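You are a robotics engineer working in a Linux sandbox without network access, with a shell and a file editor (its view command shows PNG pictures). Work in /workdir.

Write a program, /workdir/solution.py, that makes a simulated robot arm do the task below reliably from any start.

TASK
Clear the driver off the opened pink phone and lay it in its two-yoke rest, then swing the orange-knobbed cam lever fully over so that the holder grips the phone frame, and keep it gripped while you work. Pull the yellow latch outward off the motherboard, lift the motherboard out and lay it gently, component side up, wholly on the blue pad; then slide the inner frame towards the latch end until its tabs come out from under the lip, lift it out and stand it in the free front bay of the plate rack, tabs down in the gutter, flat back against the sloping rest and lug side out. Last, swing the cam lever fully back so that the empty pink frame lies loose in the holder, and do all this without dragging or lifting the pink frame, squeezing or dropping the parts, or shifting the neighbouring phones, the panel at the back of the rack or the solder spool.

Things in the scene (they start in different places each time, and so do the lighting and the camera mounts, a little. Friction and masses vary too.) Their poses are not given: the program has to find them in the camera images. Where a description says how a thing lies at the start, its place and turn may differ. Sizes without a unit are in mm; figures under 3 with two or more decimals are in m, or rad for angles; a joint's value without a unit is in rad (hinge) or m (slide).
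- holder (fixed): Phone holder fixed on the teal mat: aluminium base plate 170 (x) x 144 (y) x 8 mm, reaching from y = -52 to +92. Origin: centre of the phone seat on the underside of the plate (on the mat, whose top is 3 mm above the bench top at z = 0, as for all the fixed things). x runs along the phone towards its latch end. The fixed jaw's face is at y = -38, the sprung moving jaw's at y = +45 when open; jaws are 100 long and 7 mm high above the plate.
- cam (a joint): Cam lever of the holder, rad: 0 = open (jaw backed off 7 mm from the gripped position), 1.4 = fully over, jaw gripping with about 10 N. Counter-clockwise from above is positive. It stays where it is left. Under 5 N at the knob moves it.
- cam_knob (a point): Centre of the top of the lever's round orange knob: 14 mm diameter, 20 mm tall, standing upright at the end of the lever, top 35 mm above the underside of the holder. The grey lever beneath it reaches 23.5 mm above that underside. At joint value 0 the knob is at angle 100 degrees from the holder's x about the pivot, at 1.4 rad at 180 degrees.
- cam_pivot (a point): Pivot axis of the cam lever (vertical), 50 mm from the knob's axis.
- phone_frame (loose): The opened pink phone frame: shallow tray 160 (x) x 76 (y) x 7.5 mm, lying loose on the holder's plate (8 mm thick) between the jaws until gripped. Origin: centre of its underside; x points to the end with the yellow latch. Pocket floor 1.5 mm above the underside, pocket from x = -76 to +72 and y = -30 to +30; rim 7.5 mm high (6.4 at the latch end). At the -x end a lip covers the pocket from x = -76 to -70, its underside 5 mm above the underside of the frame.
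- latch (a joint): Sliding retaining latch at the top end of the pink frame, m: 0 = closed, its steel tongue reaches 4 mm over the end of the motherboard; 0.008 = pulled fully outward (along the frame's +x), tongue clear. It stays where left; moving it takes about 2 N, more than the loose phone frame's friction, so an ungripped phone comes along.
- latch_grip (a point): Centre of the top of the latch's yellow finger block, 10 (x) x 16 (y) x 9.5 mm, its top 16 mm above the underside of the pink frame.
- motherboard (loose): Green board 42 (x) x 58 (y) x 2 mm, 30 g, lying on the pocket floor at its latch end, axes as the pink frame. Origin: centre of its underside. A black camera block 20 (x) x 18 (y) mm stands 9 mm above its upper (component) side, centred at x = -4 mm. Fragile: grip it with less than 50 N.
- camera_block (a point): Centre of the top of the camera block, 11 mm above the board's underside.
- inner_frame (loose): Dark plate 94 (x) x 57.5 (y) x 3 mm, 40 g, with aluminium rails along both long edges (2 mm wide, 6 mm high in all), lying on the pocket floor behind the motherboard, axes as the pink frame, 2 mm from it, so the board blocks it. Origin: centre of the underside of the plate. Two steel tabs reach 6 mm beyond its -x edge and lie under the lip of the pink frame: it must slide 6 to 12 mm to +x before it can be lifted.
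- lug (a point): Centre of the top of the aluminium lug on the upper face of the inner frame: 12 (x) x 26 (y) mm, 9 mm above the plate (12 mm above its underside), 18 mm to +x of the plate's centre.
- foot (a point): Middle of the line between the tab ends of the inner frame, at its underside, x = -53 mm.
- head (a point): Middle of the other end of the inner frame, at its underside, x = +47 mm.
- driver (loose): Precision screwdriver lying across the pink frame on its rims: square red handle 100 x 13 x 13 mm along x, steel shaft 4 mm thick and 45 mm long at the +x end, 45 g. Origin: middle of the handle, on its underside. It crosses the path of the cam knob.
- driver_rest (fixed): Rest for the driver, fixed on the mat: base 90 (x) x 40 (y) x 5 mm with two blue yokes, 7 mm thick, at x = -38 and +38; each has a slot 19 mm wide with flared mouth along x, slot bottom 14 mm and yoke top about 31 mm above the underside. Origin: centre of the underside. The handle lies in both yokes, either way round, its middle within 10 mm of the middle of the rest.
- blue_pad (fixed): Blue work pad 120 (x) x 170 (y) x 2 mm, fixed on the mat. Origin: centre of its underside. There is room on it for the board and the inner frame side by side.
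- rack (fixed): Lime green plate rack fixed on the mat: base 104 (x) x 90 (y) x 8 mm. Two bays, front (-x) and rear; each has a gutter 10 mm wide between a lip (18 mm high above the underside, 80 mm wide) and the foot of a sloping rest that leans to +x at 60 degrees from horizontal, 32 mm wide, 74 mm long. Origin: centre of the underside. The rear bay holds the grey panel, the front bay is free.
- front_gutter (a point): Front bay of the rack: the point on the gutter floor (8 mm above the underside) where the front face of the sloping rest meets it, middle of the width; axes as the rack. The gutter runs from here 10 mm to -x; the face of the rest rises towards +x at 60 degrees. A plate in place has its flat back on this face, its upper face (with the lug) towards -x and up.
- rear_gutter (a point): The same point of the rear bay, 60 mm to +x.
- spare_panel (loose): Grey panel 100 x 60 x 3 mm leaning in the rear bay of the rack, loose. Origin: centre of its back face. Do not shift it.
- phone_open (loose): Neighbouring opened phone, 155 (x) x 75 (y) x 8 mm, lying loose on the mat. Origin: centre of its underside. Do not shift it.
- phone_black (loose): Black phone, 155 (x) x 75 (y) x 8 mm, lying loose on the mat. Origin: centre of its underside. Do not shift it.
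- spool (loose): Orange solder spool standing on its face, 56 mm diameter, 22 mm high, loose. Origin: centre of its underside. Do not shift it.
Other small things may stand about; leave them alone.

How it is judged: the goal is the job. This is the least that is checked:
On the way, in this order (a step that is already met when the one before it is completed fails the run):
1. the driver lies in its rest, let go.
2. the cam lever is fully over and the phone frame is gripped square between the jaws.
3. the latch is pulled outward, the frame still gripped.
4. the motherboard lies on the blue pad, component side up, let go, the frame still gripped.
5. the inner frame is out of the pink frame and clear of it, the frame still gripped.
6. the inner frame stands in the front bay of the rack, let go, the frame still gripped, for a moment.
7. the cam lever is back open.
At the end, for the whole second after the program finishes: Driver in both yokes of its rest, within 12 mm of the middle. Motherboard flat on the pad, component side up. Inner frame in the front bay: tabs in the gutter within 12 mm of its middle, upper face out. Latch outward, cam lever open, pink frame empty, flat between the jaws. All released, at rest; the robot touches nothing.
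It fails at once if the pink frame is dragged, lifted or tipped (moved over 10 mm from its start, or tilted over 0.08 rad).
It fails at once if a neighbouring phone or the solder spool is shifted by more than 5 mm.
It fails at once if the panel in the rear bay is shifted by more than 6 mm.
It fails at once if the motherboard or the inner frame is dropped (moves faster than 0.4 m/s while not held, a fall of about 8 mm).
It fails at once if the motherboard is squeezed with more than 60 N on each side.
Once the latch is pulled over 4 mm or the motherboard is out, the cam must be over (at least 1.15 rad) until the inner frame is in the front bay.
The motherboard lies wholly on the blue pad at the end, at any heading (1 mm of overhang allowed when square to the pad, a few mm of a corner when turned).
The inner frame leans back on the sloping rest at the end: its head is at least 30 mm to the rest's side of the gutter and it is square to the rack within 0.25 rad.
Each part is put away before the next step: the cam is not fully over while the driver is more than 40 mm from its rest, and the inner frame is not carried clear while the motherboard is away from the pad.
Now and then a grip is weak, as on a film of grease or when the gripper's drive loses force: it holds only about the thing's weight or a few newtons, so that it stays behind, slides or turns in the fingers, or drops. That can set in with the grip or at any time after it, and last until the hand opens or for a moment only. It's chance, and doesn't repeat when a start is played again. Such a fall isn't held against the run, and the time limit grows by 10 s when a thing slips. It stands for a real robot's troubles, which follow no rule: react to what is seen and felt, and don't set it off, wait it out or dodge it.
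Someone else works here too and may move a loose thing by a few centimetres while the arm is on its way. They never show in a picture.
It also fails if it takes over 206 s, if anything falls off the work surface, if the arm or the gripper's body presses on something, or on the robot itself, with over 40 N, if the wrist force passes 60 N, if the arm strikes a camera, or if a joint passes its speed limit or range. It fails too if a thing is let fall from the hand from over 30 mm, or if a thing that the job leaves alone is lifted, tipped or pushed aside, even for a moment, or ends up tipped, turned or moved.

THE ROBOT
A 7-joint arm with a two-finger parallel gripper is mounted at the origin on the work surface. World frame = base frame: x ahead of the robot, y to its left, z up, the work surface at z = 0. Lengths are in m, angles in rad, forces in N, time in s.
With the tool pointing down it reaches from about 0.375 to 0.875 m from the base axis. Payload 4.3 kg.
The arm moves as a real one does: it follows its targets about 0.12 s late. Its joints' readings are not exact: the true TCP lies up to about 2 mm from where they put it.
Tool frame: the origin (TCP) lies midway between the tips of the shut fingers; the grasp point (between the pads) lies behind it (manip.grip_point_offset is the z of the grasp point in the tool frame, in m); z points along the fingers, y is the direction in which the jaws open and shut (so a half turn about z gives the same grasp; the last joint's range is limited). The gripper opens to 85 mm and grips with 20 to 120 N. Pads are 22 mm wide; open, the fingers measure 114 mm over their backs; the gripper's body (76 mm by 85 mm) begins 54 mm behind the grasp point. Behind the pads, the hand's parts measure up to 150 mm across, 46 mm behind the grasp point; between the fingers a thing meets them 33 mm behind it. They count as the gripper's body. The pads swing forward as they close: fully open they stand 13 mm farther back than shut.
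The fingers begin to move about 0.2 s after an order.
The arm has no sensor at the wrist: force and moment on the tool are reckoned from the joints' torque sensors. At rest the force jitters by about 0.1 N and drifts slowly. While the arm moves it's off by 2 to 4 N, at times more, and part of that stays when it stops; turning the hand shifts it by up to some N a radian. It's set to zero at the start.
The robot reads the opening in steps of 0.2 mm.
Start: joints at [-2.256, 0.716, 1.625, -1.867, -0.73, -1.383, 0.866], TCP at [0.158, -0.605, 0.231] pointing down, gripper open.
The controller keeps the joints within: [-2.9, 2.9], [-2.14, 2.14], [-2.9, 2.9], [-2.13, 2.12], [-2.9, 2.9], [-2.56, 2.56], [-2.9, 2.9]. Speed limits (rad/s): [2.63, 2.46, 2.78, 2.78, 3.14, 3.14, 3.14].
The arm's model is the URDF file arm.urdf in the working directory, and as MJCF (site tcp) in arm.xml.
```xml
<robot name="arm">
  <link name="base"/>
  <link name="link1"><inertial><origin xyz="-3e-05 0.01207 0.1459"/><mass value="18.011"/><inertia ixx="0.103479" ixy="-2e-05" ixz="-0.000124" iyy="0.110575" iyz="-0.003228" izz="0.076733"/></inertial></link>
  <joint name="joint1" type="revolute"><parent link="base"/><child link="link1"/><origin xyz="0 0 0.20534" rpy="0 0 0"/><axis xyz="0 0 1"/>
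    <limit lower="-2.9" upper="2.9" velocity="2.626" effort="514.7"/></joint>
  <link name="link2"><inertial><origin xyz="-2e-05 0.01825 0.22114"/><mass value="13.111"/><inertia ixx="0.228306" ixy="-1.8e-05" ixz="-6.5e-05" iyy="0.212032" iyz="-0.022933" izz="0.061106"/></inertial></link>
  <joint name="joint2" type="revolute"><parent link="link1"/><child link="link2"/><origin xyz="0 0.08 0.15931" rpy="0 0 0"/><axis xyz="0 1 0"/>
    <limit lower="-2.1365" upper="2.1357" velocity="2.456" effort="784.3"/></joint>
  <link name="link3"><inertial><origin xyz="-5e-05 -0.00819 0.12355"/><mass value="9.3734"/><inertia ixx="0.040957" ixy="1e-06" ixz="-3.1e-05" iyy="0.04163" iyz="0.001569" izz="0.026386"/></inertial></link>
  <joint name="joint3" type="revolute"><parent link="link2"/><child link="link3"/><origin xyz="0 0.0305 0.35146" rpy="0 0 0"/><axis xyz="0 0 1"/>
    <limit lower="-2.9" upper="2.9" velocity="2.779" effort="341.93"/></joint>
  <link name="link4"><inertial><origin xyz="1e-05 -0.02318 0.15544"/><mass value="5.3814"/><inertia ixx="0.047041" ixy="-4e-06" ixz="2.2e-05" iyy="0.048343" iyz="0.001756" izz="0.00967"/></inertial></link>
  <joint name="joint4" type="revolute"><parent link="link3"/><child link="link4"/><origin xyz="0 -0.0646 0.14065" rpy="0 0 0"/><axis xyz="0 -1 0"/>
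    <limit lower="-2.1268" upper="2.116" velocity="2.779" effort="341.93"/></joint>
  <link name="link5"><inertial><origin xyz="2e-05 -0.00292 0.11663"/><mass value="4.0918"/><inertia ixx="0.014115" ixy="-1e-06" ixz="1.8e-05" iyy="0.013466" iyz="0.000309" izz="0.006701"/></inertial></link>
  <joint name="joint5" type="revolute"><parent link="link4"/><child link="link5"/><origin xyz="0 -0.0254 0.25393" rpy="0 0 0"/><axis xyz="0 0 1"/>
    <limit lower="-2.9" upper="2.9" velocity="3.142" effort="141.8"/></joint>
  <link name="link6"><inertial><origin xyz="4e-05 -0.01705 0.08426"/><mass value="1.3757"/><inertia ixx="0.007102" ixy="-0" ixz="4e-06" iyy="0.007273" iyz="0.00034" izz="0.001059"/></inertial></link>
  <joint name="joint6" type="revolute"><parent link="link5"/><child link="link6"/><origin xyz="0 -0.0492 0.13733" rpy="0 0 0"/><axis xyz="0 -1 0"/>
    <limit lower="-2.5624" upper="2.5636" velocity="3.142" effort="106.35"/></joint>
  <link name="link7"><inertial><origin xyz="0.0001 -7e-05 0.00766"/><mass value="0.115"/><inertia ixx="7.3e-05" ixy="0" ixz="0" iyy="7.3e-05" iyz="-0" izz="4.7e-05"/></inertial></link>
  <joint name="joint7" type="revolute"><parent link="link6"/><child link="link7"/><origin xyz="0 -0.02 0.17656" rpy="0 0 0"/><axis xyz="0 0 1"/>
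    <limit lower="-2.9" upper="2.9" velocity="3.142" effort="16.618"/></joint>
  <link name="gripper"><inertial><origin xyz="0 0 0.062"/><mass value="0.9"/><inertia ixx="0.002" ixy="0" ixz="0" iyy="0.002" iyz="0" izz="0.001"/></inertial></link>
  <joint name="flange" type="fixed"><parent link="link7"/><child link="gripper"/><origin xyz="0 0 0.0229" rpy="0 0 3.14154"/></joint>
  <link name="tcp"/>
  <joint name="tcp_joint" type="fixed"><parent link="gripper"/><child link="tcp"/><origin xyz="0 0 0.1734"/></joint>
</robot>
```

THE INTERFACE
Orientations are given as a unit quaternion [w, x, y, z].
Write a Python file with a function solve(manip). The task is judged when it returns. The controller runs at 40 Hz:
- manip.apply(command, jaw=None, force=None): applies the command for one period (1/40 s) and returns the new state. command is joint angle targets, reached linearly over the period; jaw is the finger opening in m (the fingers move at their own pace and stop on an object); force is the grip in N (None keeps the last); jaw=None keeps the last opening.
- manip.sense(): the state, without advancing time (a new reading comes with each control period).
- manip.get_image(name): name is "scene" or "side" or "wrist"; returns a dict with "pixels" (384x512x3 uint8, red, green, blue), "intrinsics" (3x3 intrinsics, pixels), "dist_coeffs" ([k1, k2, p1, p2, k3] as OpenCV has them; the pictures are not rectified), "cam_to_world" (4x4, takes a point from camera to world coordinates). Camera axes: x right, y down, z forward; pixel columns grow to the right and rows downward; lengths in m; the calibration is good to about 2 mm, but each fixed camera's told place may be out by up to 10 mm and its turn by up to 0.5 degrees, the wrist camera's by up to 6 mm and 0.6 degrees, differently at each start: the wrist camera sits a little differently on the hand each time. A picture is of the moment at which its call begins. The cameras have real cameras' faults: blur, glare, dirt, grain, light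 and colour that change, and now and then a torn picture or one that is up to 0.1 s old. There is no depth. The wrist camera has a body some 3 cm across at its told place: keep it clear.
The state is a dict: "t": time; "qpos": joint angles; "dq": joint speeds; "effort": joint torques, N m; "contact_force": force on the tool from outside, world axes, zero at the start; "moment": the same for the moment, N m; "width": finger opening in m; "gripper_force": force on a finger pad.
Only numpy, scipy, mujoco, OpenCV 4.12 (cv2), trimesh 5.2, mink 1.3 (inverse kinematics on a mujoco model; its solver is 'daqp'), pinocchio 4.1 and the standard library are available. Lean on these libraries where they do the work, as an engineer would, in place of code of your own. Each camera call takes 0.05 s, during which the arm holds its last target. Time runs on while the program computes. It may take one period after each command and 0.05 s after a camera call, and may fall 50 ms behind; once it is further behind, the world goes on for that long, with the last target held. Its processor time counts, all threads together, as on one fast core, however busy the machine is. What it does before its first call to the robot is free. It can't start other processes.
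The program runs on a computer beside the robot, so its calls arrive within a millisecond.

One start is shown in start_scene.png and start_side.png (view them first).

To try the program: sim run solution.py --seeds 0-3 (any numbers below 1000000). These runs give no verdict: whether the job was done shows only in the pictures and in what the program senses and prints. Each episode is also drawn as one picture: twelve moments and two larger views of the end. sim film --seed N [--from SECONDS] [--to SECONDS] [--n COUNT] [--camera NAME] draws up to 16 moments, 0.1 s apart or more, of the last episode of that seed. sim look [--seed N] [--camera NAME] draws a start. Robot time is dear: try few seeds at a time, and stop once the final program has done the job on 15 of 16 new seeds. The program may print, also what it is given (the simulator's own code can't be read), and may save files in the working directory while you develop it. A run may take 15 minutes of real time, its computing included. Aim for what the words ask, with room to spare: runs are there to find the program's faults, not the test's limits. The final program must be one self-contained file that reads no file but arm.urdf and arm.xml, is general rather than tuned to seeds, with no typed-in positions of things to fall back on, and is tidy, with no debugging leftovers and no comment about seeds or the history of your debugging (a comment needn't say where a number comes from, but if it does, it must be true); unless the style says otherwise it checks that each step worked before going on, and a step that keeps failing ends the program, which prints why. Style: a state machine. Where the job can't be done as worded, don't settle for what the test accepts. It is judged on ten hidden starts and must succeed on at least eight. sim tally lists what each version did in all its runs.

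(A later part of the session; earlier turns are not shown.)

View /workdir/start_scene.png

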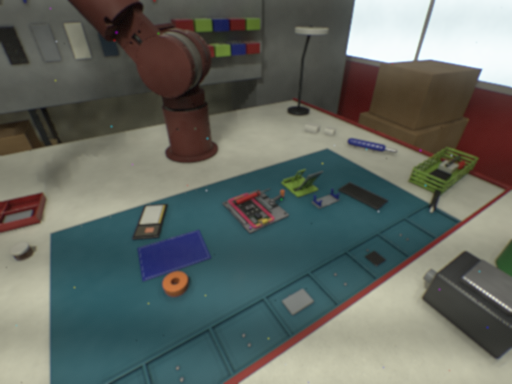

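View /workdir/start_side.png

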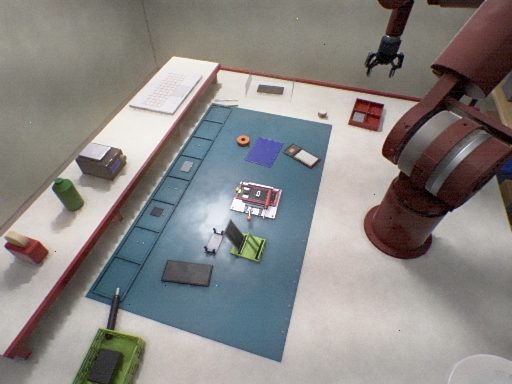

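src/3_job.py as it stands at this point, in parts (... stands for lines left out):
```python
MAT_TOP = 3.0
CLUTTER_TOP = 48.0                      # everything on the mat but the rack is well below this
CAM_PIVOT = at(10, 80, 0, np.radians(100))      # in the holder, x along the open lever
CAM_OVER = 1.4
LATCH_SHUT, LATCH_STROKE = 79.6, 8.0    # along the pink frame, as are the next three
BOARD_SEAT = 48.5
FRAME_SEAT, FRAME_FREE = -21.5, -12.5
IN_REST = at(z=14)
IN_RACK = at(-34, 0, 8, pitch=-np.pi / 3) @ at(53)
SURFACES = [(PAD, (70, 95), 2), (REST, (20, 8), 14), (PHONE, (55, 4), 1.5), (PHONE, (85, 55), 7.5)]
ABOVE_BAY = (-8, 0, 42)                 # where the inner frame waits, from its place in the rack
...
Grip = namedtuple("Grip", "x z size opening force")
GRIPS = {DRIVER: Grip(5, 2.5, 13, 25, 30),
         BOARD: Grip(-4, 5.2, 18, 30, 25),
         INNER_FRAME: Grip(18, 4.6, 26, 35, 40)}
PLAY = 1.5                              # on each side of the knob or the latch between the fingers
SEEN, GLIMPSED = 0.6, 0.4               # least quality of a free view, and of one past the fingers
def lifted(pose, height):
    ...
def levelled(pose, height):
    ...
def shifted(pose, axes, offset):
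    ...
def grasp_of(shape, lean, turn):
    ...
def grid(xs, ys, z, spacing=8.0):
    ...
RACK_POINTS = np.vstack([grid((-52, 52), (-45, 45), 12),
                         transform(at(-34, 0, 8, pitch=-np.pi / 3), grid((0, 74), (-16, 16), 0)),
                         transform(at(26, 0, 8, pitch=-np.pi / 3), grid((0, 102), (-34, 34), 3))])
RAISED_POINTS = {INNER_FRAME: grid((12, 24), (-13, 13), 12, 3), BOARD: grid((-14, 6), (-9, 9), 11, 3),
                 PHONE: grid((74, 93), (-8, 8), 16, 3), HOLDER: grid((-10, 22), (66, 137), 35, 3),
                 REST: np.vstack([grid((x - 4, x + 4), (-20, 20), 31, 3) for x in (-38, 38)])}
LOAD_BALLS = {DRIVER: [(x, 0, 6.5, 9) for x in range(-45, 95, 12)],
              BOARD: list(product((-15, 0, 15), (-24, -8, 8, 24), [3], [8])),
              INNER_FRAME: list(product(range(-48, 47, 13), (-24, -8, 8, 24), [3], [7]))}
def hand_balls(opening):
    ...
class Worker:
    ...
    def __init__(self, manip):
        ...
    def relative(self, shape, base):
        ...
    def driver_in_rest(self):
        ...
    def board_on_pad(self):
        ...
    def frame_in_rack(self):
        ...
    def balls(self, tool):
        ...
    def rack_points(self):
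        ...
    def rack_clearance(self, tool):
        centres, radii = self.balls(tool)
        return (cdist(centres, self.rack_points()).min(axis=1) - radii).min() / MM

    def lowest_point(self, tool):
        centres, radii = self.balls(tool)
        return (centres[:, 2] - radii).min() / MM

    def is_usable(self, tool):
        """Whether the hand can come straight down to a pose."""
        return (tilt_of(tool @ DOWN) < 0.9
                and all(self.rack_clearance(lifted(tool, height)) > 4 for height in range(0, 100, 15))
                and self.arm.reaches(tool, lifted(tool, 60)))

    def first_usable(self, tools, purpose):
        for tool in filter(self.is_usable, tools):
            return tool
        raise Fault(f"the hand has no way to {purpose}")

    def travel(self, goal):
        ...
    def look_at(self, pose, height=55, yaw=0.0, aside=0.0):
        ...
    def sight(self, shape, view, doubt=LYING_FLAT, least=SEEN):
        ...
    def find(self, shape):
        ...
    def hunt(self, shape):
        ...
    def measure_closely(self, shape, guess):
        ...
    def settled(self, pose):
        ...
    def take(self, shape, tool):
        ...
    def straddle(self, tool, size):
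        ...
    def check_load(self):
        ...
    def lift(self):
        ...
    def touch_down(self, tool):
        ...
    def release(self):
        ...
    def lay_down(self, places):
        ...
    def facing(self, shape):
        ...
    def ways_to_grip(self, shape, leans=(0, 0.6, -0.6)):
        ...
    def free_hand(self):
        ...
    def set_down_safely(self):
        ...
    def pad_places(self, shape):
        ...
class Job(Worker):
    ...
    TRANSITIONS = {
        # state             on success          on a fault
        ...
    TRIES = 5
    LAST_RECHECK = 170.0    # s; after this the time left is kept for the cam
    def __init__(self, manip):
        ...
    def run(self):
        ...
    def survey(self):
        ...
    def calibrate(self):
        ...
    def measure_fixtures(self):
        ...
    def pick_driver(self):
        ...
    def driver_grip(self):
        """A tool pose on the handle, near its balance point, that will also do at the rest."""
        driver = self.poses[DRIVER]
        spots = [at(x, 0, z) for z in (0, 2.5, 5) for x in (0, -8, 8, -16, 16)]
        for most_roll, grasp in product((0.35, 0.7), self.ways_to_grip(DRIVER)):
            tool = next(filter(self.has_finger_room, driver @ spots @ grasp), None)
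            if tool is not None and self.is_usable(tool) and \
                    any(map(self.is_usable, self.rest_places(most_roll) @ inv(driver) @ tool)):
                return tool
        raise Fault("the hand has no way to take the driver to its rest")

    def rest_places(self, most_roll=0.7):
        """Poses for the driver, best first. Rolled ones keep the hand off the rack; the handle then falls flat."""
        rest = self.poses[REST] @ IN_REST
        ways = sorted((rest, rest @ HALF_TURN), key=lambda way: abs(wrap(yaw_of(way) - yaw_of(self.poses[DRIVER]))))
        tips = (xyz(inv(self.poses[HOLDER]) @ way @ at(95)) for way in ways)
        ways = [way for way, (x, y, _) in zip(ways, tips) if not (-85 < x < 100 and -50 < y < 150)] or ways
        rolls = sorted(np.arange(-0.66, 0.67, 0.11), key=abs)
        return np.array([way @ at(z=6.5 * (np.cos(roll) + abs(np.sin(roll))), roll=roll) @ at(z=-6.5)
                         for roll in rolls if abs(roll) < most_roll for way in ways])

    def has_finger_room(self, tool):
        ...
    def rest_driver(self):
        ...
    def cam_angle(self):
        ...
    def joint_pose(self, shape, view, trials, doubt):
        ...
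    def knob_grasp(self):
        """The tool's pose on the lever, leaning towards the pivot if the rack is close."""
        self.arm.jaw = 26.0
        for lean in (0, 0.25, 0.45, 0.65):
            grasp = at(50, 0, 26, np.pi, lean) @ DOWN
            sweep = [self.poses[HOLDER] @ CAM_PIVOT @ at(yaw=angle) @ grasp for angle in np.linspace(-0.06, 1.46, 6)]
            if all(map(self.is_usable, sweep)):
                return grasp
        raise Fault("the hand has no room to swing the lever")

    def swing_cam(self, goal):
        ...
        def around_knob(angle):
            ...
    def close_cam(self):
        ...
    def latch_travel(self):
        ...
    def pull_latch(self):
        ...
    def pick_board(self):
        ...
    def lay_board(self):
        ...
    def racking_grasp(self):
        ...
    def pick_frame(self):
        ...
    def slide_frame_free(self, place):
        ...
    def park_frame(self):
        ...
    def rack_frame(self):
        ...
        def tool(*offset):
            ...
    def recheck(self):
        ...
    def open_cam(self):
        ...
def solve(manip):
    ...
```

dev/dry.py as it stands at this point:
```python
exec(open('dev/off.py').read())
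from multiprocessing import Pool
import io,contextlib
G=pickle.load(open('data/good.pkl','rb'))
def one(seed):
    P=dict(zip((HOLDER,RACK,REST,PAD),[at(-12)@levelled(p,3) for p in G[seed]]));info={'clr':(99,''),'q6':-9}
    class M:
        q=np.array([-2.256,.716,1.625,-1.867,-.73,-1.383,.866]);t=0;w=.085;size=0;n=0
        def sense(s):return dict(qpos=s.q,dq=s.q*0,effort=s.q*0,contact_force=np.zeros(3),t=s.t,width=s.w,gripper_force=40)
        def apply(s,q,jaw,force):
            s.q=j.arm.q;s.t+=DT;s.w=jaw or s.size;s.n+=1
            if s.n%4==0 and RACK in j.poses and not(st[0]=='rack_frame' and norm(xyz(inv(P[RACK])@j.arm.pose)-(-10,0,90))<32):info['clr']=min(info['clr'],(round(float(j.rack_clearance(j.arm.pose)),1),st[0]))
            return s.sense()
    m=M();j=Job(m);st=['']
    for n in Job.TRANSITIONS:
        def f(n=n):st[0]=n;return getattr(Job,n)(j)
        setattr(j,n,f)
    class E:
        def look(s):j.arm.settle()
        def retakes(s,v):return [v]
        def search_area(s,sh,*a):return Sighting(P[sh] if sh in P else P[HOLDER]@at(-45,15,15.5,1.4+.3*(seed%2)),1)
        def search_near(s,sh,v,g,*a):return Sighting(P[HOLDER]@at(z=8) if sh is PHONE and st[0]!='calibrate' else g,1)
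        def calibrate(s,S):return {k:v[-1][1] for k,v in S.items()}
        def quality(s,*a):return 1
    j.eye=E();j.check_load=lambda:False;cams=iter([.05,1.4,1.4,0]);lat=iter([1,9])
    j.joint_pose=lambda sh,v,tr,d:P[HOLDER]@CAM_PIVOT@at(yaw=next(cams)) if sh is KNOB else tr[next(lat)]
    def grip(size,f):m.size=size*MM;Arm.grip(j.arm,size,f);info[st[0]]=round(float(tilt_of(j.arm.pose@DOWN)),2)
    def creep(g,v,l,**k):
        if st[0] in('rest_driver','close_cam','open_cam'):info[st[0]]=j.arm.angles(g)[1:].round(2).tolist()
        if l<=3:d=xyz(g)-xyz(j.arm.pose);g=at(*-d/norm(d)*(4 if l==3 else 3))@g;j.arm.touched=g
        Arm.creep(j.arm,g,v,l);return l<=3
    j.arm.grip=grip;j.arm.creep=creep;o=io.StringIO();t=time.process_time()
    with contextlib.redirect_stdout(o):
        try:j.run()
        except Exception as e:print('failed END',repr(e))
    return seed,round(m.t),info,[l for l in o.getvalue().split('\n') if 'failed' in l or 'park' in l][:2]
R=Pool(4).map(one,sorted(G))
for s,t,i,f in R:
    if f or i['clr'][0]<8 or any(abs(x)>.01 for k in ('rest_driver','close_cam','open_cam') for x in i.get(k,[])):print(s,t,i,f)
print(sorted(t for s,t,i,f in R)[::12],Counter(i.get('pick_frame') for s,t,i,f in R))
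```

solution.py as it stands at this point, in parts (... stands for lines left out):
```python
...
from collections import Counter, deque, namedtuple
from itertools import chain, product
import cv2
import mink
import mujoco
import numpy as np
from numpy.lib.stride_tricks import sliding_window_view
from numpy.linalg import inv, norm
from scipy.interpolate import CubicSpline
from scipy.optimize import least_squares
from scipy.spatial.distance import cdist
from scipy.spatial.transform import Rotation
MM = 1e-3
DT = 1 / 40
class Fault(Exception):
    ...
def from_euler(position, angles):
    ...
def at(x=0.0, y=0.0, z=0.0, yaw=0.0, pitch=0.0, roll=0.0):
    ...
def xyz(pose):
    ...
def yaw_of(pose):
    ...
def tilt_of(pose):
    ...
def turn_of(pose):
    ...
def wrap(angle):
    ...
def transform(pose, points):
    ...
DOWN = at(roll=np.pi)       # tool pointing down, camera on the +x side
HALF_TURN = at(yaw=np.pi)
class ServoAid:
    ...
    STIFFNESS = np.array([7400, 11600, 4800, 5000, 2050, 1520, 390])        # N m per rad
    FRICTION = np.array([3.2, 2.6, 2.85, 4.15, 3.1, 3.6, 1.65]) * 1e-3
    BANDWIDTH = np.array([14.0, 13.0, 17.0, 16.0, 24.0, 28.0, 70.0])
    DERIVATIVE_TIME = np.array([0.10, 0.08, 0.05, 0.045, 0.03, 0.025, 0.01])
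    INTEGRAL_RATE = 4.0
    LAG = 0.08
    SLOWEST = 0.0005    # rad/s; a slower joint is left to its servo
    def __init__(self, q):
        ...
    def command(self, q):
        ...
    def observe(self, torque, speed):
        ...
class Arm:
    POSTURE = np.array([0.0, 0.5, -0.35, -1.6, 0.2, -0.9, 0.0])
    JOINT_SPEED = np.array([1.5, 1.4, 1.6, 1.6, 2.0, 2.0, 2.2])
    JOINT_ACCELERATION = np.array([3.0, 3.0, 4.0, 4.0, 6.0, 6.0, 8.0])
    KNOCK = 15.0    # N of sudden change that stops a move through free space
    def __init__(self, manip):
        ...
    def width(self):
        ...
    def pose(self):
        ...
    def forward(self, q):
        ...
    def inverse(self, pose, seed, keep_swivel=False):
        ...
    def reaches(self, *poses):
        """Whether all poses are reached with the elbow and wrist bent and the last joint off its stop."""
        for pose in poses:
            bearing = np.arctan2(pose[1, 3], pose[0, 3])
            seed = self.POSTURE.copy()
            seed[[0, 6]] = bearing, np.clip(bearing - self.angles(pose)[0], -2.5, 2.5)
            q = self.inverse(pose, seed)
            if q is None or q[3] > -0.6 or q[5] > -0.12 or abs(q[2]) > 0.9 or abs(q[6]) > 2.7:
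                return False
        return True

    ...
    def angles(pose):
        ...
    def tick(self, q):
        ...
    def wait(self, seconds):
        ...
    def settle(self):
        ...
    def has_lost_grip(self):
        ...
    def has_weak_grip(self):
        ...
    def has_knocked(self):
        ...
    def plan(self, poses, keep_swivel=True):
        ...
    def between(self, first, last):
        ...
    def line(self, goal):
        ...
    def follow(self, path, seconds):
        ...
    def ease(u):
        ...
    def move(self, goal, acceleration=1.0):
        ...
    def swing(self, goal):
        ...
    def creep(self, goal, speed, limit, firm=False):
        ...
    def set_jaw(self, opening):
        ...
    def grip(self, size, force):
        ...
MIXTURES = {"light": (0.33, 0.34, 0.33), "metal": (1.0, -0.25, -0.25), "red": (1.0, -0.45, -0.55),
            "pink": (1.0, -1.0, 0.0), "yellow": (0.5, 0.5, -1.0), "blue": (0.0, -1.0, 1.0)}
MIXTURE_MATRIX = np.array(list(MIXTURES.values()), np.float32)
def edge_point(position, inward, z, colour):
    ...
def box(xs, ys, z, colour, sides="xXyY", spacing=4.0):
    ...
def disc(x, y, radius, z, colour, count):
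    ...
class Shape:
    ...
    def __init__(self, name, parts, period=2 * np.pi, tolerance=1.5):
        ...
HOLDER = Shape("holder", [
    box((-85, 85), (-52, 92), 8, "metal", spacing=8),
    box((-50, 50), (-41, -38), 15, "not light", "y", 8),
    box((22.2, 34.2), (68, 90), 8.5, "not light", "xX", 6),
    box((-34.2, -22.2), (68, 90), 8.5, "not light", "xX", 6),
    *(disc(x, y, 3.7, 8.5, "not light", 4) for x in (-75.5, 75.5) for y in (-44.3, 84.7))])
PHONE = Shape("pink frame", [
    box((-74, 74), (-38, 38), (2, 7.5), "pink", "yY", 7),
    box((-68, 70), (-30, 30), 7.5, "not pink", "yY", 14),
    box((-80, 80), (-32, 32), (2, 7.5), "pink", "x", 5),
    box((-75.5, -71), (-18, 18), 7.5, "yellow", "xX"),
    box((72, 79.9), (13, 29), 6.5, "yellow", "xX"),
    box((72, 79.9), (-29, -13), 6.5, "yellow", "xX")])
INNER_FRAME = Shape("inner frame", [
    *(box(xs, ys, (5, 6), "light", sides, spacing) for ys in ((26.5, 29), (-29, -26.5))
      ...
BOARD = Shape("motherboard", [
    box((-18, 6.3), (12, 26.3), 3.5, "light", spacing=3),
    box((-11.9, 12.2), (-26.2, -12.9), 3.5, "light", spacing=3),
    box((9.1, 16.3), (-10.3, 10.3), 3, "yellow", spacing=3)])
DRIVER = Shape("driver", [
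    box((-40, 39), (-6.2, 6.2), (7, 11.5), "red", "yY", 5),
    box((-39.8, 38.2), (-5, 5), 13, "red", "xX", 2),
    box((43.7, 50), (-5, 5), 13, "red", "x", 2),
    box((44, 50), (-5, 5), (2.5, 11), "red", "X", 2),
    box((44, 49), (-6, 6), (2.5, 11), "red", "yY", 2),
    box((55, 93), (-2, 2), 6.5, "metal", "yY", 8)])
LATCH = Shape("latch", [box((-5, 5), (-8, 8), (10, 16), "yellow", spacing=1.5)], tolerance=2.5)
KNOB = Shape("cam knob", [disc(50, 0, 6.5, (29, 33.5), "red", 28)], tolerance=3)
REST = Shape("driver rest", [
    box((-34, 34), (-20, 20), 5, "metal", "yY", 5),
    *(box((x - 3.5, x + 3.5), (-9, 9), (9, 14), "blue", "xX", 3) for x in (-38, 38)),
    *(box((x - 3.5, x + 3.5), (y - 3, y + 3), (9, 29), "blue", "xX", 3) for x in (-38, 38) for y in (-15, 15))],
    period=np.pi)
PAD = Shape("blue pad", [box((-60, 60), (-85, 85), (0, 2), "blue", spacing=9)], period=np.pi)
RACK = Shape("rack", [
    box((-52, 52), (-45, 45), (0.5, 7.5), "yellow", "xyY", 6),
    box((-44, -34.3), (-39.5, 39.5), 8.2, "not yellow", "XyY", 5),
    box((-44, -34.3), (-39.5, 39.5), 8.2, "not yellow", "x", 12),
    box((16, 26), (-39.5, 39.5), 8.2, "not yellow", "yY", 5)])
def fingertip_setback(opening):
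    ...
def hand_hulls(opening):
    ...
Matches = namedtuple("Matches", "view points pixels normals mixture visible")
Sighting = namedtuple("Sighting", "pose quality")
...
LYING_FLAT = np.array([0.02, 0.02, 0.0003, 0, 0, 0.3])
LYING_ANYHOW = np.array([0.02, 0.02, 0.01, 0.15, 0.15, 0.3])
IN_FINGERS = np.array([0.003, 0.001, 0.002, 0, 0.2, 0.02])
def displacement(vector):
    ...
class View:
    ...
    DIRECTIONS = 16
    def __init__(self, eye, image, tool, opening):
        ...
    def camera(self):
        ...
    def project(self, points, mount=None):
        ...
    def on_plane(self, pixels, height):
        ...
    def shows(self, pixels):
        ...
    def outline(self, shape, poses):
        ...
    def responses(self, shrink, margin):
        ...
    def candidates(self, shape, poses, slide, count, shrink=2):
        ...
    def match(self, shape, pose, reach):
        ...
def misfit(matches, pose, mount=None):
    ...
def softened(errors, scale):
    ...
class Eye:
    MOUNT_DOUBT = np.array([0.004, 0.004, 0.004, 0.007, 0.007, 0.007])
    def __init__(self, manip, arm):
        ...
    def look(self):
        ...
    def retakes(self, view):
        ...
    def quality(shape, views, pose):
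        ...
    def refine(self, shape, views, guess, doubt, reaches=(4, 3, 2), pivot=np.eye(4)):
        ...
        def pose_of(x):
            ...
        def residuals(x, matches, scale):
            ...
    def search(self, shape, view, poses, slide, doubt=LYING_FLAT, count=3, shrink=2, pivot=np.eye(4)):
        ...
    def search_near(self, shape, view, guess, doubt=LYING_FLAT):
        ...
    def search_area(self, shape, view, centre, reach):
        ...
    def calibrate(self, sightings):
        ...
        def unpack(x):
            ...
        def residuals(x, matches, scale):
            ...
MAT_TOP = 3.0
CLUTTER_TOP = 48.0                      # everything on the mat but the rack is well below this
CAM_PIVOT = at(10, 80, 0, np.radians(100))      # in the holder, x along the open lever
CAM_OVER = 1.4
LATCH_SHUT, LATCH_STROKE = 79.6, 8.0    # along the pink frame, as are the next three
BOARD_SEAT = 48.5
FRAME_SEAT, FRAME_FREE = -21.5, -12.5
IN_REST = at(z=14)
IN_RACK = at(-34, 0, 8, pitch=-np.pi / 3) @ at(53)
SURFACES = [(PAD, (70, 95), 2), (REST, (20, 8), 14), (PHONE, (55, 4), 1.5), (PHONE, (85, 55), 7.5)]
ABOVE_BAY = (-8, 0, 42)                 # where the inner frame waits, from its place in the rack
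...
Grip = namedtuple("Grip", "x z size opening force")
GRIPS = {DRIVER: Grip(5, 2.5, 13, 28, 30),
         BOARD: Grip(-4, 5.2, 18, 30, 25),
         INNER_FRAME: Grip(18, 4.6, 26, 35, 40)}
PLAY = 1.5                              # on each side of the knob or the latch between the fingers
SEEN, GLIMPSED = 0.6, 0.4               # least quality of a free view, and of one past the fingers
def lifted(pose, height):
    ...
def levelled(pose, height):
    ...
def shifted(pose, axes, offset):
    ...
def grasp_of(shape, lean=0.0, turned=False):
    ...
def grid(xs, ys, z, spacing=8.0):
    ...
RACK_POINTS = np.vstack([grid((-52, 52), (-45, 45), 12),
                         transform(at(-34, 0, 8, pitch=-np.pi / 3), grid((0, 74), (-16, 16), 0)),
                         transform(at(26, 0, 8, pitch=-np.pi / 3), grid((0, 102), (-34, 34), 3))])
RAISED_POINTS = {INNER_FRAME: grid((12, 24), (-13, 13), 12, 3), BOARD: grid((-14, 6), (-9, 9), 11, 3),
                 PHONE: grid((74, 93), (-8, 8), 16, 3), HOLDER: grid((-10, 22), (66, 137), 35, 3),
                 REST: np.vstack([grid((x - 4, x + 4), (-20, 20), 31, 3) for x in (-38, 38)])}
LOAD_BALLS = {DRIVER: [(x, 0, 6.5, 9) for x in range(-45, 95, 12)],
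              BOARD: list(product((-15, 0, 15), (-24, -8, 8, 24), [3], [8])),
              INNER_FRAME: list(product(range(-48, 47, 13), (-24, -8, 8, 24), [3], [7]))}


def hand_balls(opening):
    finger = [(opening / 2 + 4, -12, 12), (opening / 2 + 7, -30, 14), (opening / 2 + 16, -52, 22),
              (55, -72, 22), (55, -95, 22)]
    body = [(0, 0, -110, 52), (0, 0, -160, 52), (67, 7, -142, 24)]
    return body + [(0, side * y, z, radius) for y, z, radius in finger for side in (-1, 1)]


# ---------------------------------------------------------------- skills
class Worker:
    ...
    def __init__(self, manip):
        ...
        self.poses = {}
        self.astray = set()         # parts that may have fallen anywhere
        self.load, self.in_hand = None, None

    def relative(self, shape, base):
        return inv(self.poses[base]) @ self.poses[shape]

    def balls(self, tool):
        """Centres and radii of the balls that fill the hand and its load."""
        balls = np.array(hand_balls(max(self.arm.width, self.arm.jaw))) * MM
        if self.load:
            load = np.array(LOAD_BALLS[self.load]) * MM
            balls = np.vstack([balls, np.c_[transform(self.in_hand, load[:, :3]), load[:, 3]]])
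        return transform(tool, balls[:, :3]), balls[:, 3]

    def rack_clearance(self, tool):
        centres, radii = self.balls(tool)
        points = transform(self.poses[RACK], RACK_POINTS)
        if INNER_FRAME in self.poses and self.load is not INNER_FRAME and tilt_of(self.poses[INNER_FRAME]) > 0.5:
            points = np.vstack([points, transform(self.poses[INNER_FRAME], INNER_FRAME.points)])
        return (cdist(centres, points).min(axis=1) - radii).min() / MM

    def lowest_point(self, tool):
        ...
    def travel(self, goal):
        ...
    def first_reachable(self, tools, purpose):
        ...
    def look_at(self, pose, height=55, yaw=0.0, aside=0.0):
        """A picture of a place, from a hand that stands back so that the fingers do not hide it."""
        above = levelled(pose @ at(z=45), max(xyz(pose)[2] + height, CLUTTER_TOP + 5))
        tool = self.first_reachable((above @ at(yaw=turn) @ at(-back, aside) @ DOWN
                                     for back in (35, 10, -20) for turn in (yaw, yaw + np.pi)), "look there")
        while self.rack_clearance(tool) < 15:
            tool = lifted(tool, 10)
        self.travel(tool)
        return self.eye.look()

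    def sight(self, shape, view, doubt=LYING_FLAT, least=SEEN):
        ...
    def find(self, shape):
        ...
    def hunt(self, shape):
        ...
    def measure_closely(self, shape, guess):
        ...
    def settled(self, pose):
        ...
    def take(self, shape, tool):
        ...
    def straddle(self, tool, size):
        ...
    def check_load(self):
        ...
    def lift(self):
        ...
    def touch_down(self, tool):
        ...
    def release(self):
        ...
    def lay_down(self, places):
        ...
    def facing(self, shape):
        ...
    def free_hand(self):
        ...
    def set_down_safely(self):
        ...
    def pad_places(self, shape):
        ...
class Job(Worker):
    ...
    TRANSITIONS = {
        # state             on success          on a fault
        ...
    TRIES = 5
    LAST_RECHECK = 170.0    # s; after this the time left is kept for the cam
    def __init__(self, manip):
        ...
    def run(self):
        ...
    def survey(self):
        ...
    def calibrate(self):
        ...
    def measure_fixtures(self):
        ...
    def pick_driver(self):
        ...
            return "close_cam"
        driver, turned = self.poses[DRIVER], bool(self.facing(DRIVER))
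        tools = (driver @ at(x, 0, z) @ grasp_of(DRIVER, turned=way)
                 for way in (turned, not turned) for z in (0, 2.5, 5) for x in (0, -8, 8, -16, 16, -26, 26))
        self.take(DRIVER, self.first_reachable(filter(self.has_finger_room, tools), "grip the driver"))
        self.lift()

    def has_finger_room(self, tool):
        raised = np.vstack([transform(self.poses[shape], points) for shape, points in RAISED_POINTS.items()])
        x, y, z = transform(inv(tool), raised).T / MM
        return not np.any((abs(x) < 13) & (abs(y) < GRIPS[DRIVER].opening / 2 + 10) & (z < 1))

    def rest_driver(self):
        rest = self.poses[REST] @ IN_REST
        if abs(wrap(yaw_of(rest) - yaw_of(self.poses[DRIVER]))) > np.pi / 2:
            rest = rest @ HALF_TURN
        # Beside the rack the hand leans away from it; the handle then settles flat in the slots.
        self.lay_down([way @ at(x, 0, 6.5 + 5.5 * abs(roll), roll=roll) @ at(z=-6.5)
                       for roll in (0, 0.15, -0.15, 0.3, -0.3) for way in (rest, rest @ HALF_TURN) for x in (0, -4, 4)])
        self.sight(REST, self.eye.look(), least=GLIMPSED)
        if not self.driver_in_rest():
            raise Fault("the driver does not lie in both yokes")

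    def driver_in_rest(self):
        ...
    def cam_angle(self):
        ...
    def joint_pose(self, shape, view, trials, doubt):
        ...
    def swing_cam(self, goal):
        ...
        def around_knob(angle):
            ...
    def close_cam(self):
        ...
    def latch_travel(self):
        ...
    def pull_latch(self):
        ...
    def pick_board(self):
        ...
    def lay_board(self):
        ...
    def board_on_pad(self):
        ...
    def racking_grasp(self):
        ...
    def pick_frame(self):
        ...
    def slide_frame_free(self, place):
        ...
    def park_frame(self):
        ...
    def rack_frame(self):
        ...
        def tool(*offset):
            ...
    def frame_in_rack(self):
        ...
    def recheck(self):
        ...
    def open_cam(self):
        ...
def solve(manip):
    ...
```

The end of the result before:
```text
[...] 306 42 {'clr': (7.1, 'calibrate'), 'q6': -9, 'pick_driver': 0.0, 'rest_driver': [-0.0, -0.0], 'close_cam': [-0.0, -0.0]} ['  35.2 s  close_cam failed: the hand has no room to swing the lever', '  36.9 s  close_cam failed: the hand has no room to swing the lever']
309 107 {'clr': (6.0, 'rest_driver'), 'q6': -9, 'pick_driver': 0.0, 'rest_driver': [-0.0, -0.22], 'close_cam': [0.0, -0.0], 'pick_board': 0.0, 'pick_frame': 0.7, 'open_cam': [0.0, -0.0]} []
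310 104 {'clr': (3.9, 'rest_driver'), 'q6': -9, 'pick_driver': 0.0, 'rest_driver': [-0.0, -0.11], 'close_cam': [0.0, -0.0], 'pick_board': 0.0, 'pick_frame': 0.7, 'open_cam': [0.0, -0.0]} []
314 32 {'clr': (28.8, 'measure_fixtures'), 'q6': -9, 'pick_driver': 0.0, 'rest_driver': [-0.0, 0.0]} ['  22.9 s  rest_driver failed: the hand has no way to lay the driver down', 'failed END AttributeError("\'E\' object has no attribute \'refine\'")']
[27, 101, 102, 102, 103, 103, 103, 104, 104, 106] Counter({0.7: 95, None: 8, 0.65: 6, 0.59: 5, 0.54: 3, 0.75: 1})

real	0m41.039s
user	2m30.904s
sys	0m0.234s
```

```bash
cd /workdir; python - <<'E'
exec(open('dev/ed.py').read())
edit(A,("q[3] > -0.6","q[3] > -0.55"))
edit(J,("while self.rack_clearance(tool) < 15:","while self.rack_clearance(tool) < 12 + (85 - self.arm.jaw) / 2:     # room to open the hand"),
('''    def balls(self, tool):
        """Centres and radii of the balls that fill the hand and its load."""
''','''    def balls(self, tool, planned=None):
        """Centres and radii of the balls that fill the hand and its load, or a planned (load, pose in hand)."""
        shape, in_hand = planned or (self.load, self.in_hand)
'''),("        if self.load:\n            load = np.array(LOAD_BALLS[self.load])","        if shape:\n            load = np.array(LOAD_BALLS[shape])"),("transform(self.in_hand, load","transform(in_hand, load"),
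("def rack_clearance(self, tool):\n        centres, radii = self.balls(tool)","def rack_clearance(self, tool, planned=None):\n        centres, radii = self.balls(tool, planned)"),
("def is_usable(self, tool):","def is_usable(self, tool, margin=MARGINS[0], planned=None):"),("lifted(tool, height)) > 4 for","lifted(tool, height), planned) > margin for"),
('''        for tool in filter(self.is_usable, tools):
            return tool
''','''        for margin, tool in product(MARGINS, tools):
            if self.is_usable(tool, margin):
                return tool
'''),
("\n\ndef hand_balls","MARGINS = (4, -4)       # wished and least clearance; the points and balls are some 8 mm oversize together\n\n\ndef hand_balls"),
("for most_roll, grasp in product((0.35, 0.7), self.ways_to_grip(DRIVER)):","for margin, grasp in product(MARGINS, self.ways_to_grip(DRIVER)):"),
('''            if tool is not None and self.is_usable(tool) and \\
                    any(map(self.is_usable, self.rest_places(most_roll) @ inv(driver) @ tool)):
                return tool
''','''            if tool is not None and self.is_usable(tool, margin):
                in_hand = inv(tool) @ driver
                if any(self.is_usable(place @ inv(in_hand), margin, (DRIVER, in_hand)) for place in self.rest_places()):
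                    return tool
'''),("def rest_places(self, most_roll=0.7):","def rest_places(self):"),
("        for lean in (0, 0.25, 0.45, 0.65):\n            grasp = at(50, 0, 26,","        for margin, lean in product(MARGINS, (0, 0.25, 0.45, 0.65)):\n            grasp = at(47 if lean else 50, 0, 26,"),
("if all(map(self.is_usable, sweep)):","if all(self.is_usable(tool, margin) for tool in sweep):"))
between(J,"        rest = self.poses[REST] @ IN_REST\n        ways","    def has_finger_room",'''        def awkwardness(way):
            x, y, _ = xyz(inv(self.poses[HOLDER]) @ way @ at(95))
            shaft_at_holder = -85 < x < 100 and -50 < y < 150
            return shaft_at_holder, abs(wrap(yaw_of(way) - yaw_of(self.poses[DRIVER])))

        rest = self.poses[REST] @ IN_REST
        return [way @ at(z=6.5 * (np.cos(roll) + abs(np.sin(roll))), roll=roll) @ at(z=-6.5)
                for way in sorted((rest, rest @ HALF_TURN), key=awkwardness)
                for roll in sorted(np.linspace(-0.66, 0.66, 13), key=abs)]

''')
edit('dev/dry.py',("return seed,round(m.t),info,","return seed,(round(m.t),xyz(inv(P[RACK])@P[REST])[:2].round(),j.arm.q),info,"),(",'q6':-9",""),("        def quality(s,*a)","        def refine(s,*a):raise SystemError\n        def quality(s,*a)"))
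E
OMP_NUM_THREADS=1 python dev/dry.py
```

```text
12 (108, array([102., -87.]), array([ 0.3 ,  0.81, -0.33, -1.55,  0.32, -0.84, -0.05])) {'clr': (5.4, 'rest_driver'), 'pick_driver': 0.0, 'rest_driver': [-0.0, -0.0], 'close_cam': [0.0, -0.0], 'pick_board': 0.0, 'pick_frame': 0.7, 'open_cam': [0.0, -0.0]} []
45 (38, array([106.,  -7.]), array([ 0.63,  0.7 , -0.46, -1.9 ,  0.49, -0.65, -0.13])) {'clr': (7.8, 'pick_driver'), 'pick_driver': 0.6, 'rest_driver': [-0.6, -0.0]} ['  25.3 s  rest_driver failed: the tool cannot reach [520. 108. 125.] mm', 'failed END SystemError()']
201 (104, array([128., -15.]), array([ 0.37,  0.71, -0.42, -1.81,  0.43, -0.71, -0.39])) {'clr': (11.7, 'rest_driver'), 'pick_driver': 0.0, 'rest_driver': [-0.0, -0.44], 'close_cam': [0.25, -0.0], 'pick_board': 0.0, 'pick_frame': 0.7, 'open_cam': [0.25, -0.0]} []
222 (105, array([ 137., -548.]), array([ 0.49,  0.84, -0.31, -1.48,  0.3 , -0.87, -0.15])) {'clr': (8.7, 'open_cam'), 'pick_driver': 0.0, 'rest_driver': [-0.0, 0.0], 'close_cam': [0.25, -0.0], 'pick_board': 0.0, 'pick_frame': 0.59, 'open_cam': [0.25, -0.0]} []
234 (104, array([113.,  15.]), array([ 0.59,  0.72, -0.42, -1.8 ,  0.42, -0.72, -0.05])) {'clr': (6.5, 'rest_driver'), 'pick_driver': 0.0, 'rest_driver': [-0.0, -0.55], 'close_cam': [0.0, -0.0], 'pick_board': 0.0, 'pick_frame': 0.7, 'open_cam': [0.0, -0.0]} []
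235 (104, array([104.,  -3.]), array([ 0.46,  0.71, -0.43, -1.82,  0.43, -0.7 , -0.11])) {'clr': (3.7, 'rest_driver'), 'pick_driver': 0.6, 'rest_driver': [-0.46, -0.75], 'close_cam': [0.0, -0.0], 'pick_board': 0.0, 'pick_frame': 0.7, 'open_cam': [0.0, -0.0]} []
255 (106, array([239.,   5.]), array([ 0.55,  0.72, -0.42, -1.79,  0.42, -0.72, -0.16])) {'clr': (17.1, 'rack_frame'), 'pick_driver': 0.0, 'rest_driver': [-0.0, 0.0], 'close_cam': [0.25, -0.0], 'pick_board': 0.0, 'pick_frame': 0.75, 'open_cam': [0.25, -0.0]} []
257 (105, array([103.,   3.]), array([ 0.24,  0.78, -0.36, -1.63,  0.36, -0.8 , -0.54])) {'clr': (-0.8, 'rest_driver'), 'pick_driver': 0.0, 'rest_driver': [-0.0, -0.55], 'close_cam': [0.0, -0.0], 'pick_board': 0.0, 'pick_frame': 0.7, 'open_cam': [0.0, -0.0]} []
258 (137, array([121., -43.]), array([-0.33,  0.83, -0.28, -1.54,  0.28, -0.82, -0.84])) {'clr': (6.0, 'rest_driver'), 'pick_driver': 0.0, 'rest_driver': [-0.0, -0.44], 'close_cam': [0.0, -0.0], 'pick_board': 0.0, 'pick_frame': 0.0} ['  76.0 s  park_frame', '  83.7 s  park_frame failed: no grasp lets the arm stand the inner frame in the rack']
268 (102, array([  57., -543.]), array([ 0.62,  0.72, -0.42, -1.79,  0.42, -0.72, -0.14])) {'clr': (7.7, 'close_cam'), 'pick_driver': 0.0, 'rest_driver': [-0.0, -0.0], 'close_cam': [0.0, -0.0], 'pick_board': 0.0, 'pick_frame': 0.7, 'open_cam': [0.0, -0.0]} []
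276 (43, array([184.,  23.]), array([ 0.67,  0.69, -0.4 , -1.73,  0.35, -0.79,  0.36])) {'clr': (14.7, 'close_cam'), 'pick_driver': 0.0, 'rest_driver': [-0.0, 0.0], 'close_cam': [-0.0, -0.0]} ['  36.5 s  close_cam failed: the hand has no room to swing the lever', '  38.1 s  close_cam failed: the hand has no room to swing the lever']
277 (103, array([136., -76.]), array([ 0.18,  0.72, -0.42, -1.79,  0.42, -0.72, -0.33])) {'clr': (4.4, 'rest_driver'), 'pick_driver': 0.0, 'rest_driver': [-0.0, 0.0], 'close_cam': [0.0, -0.0], 'pick_board': 0.0, 'pick_frame': 0.7, 'open_cam': [0.0, -0.0]} []
290 (104, array([124.,  -6.]), array([ 0.56,  0.78, -0.36, -1.62,  0.35, -0.8 ,  0.16])) {'clr': (7.9, 'rest_driver'), 'pick_driver': 0.0, 'rest_driver': [-0.0, -0.44], 'close_cam': [0.0, -0.0], 'pick_board': 0.0, 'pick_frame': 0.7, 'open_cam': [0.0, -0.0]} []
291 (101, array([141., -60.]), array([ 0.36,  0.71, -0.42, -1.81,  0.43, -0.71, -0.13])) {'clr': (6.5, 'rest_driver'), 'pick_driver': 0.0, 'rest_driver': [-0.0, 0.0], 'close_cam': [0.0, -0.0], 'pick_board': 0.0, 'pick_frame': 0.7, 'open_cam': [0.0, -0.0]} []
294 (106, array([123., -15.]), array([ 0.12,  0.77, -0.37, -1.65,  0.36, -0.79, -0.41])) {'clr': (6.7, 'rest_driver'), 'pick_driver': 0.0, 'rest_driver': [-0.0, -0.44], 'close_cam': [0.0, -0.0], 'pick_board': 0.0, 'pick_frame': 0.7, 'open_cam': [0.0, -0.0]} []
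306 (108, array([ 230., -529.]), array([ 0.55,  0.69, -0.44, -1.87,  0.45, -0.68, -0.32])) {'clr': (-3.2, 'open_cam'), 'pick_driver': 0.0, 'rest_driver': [-0.0, -0.0], 'close_cam': [0.65, -0.0], 'pick_board': 0.0, 'pick_frame': 0.7, 'open_cam': [0.65, -0.0]} []
309 (108, array([121.,  69.]), array([ 0.36,  0.75, -0.39, -1.7 ,  0.38, -0.76, -0.3 ])) {'clr': (6.0, 'rest_driver'), 'pick_driver': 0.0, 'rest_driver': [-0.0, -0.22], 'close_cam': [0.0, -0.0], 'pick_board': 0.0, 'pick_frame': 0.7, 'open_cam': [0.0, -0.0]} []
310 (104, array([122.,  57.]), array([ 0.32,  0.74, -0.4 , -1.73,  0.39, -0.75, -0.39])) {'clr': (3.9, 'rest_driver'), 'pick_driver': 0.0, 'rest_driver': [-0.0, -0.11], 'close_cam': [0.0, -0.0], 'pick_board': 0.0, 'pick_frame': 0.7, 'open_cam': [0.0, -0.0]} []
Traceback (most recent call last):
  File "/workdir/dev/dry.py", line 41, in <module>
    print(sorted(t for s,t,i,f in R)[::12],Counter(i.get('pick_frame') for s,t,i,f in R))
          ~~~~~~^^^^^^^^^^^^^^^^^^^^
ValueError: The truth value of an array with more than one element is ambiguous. Use a.any() or a.all()
```

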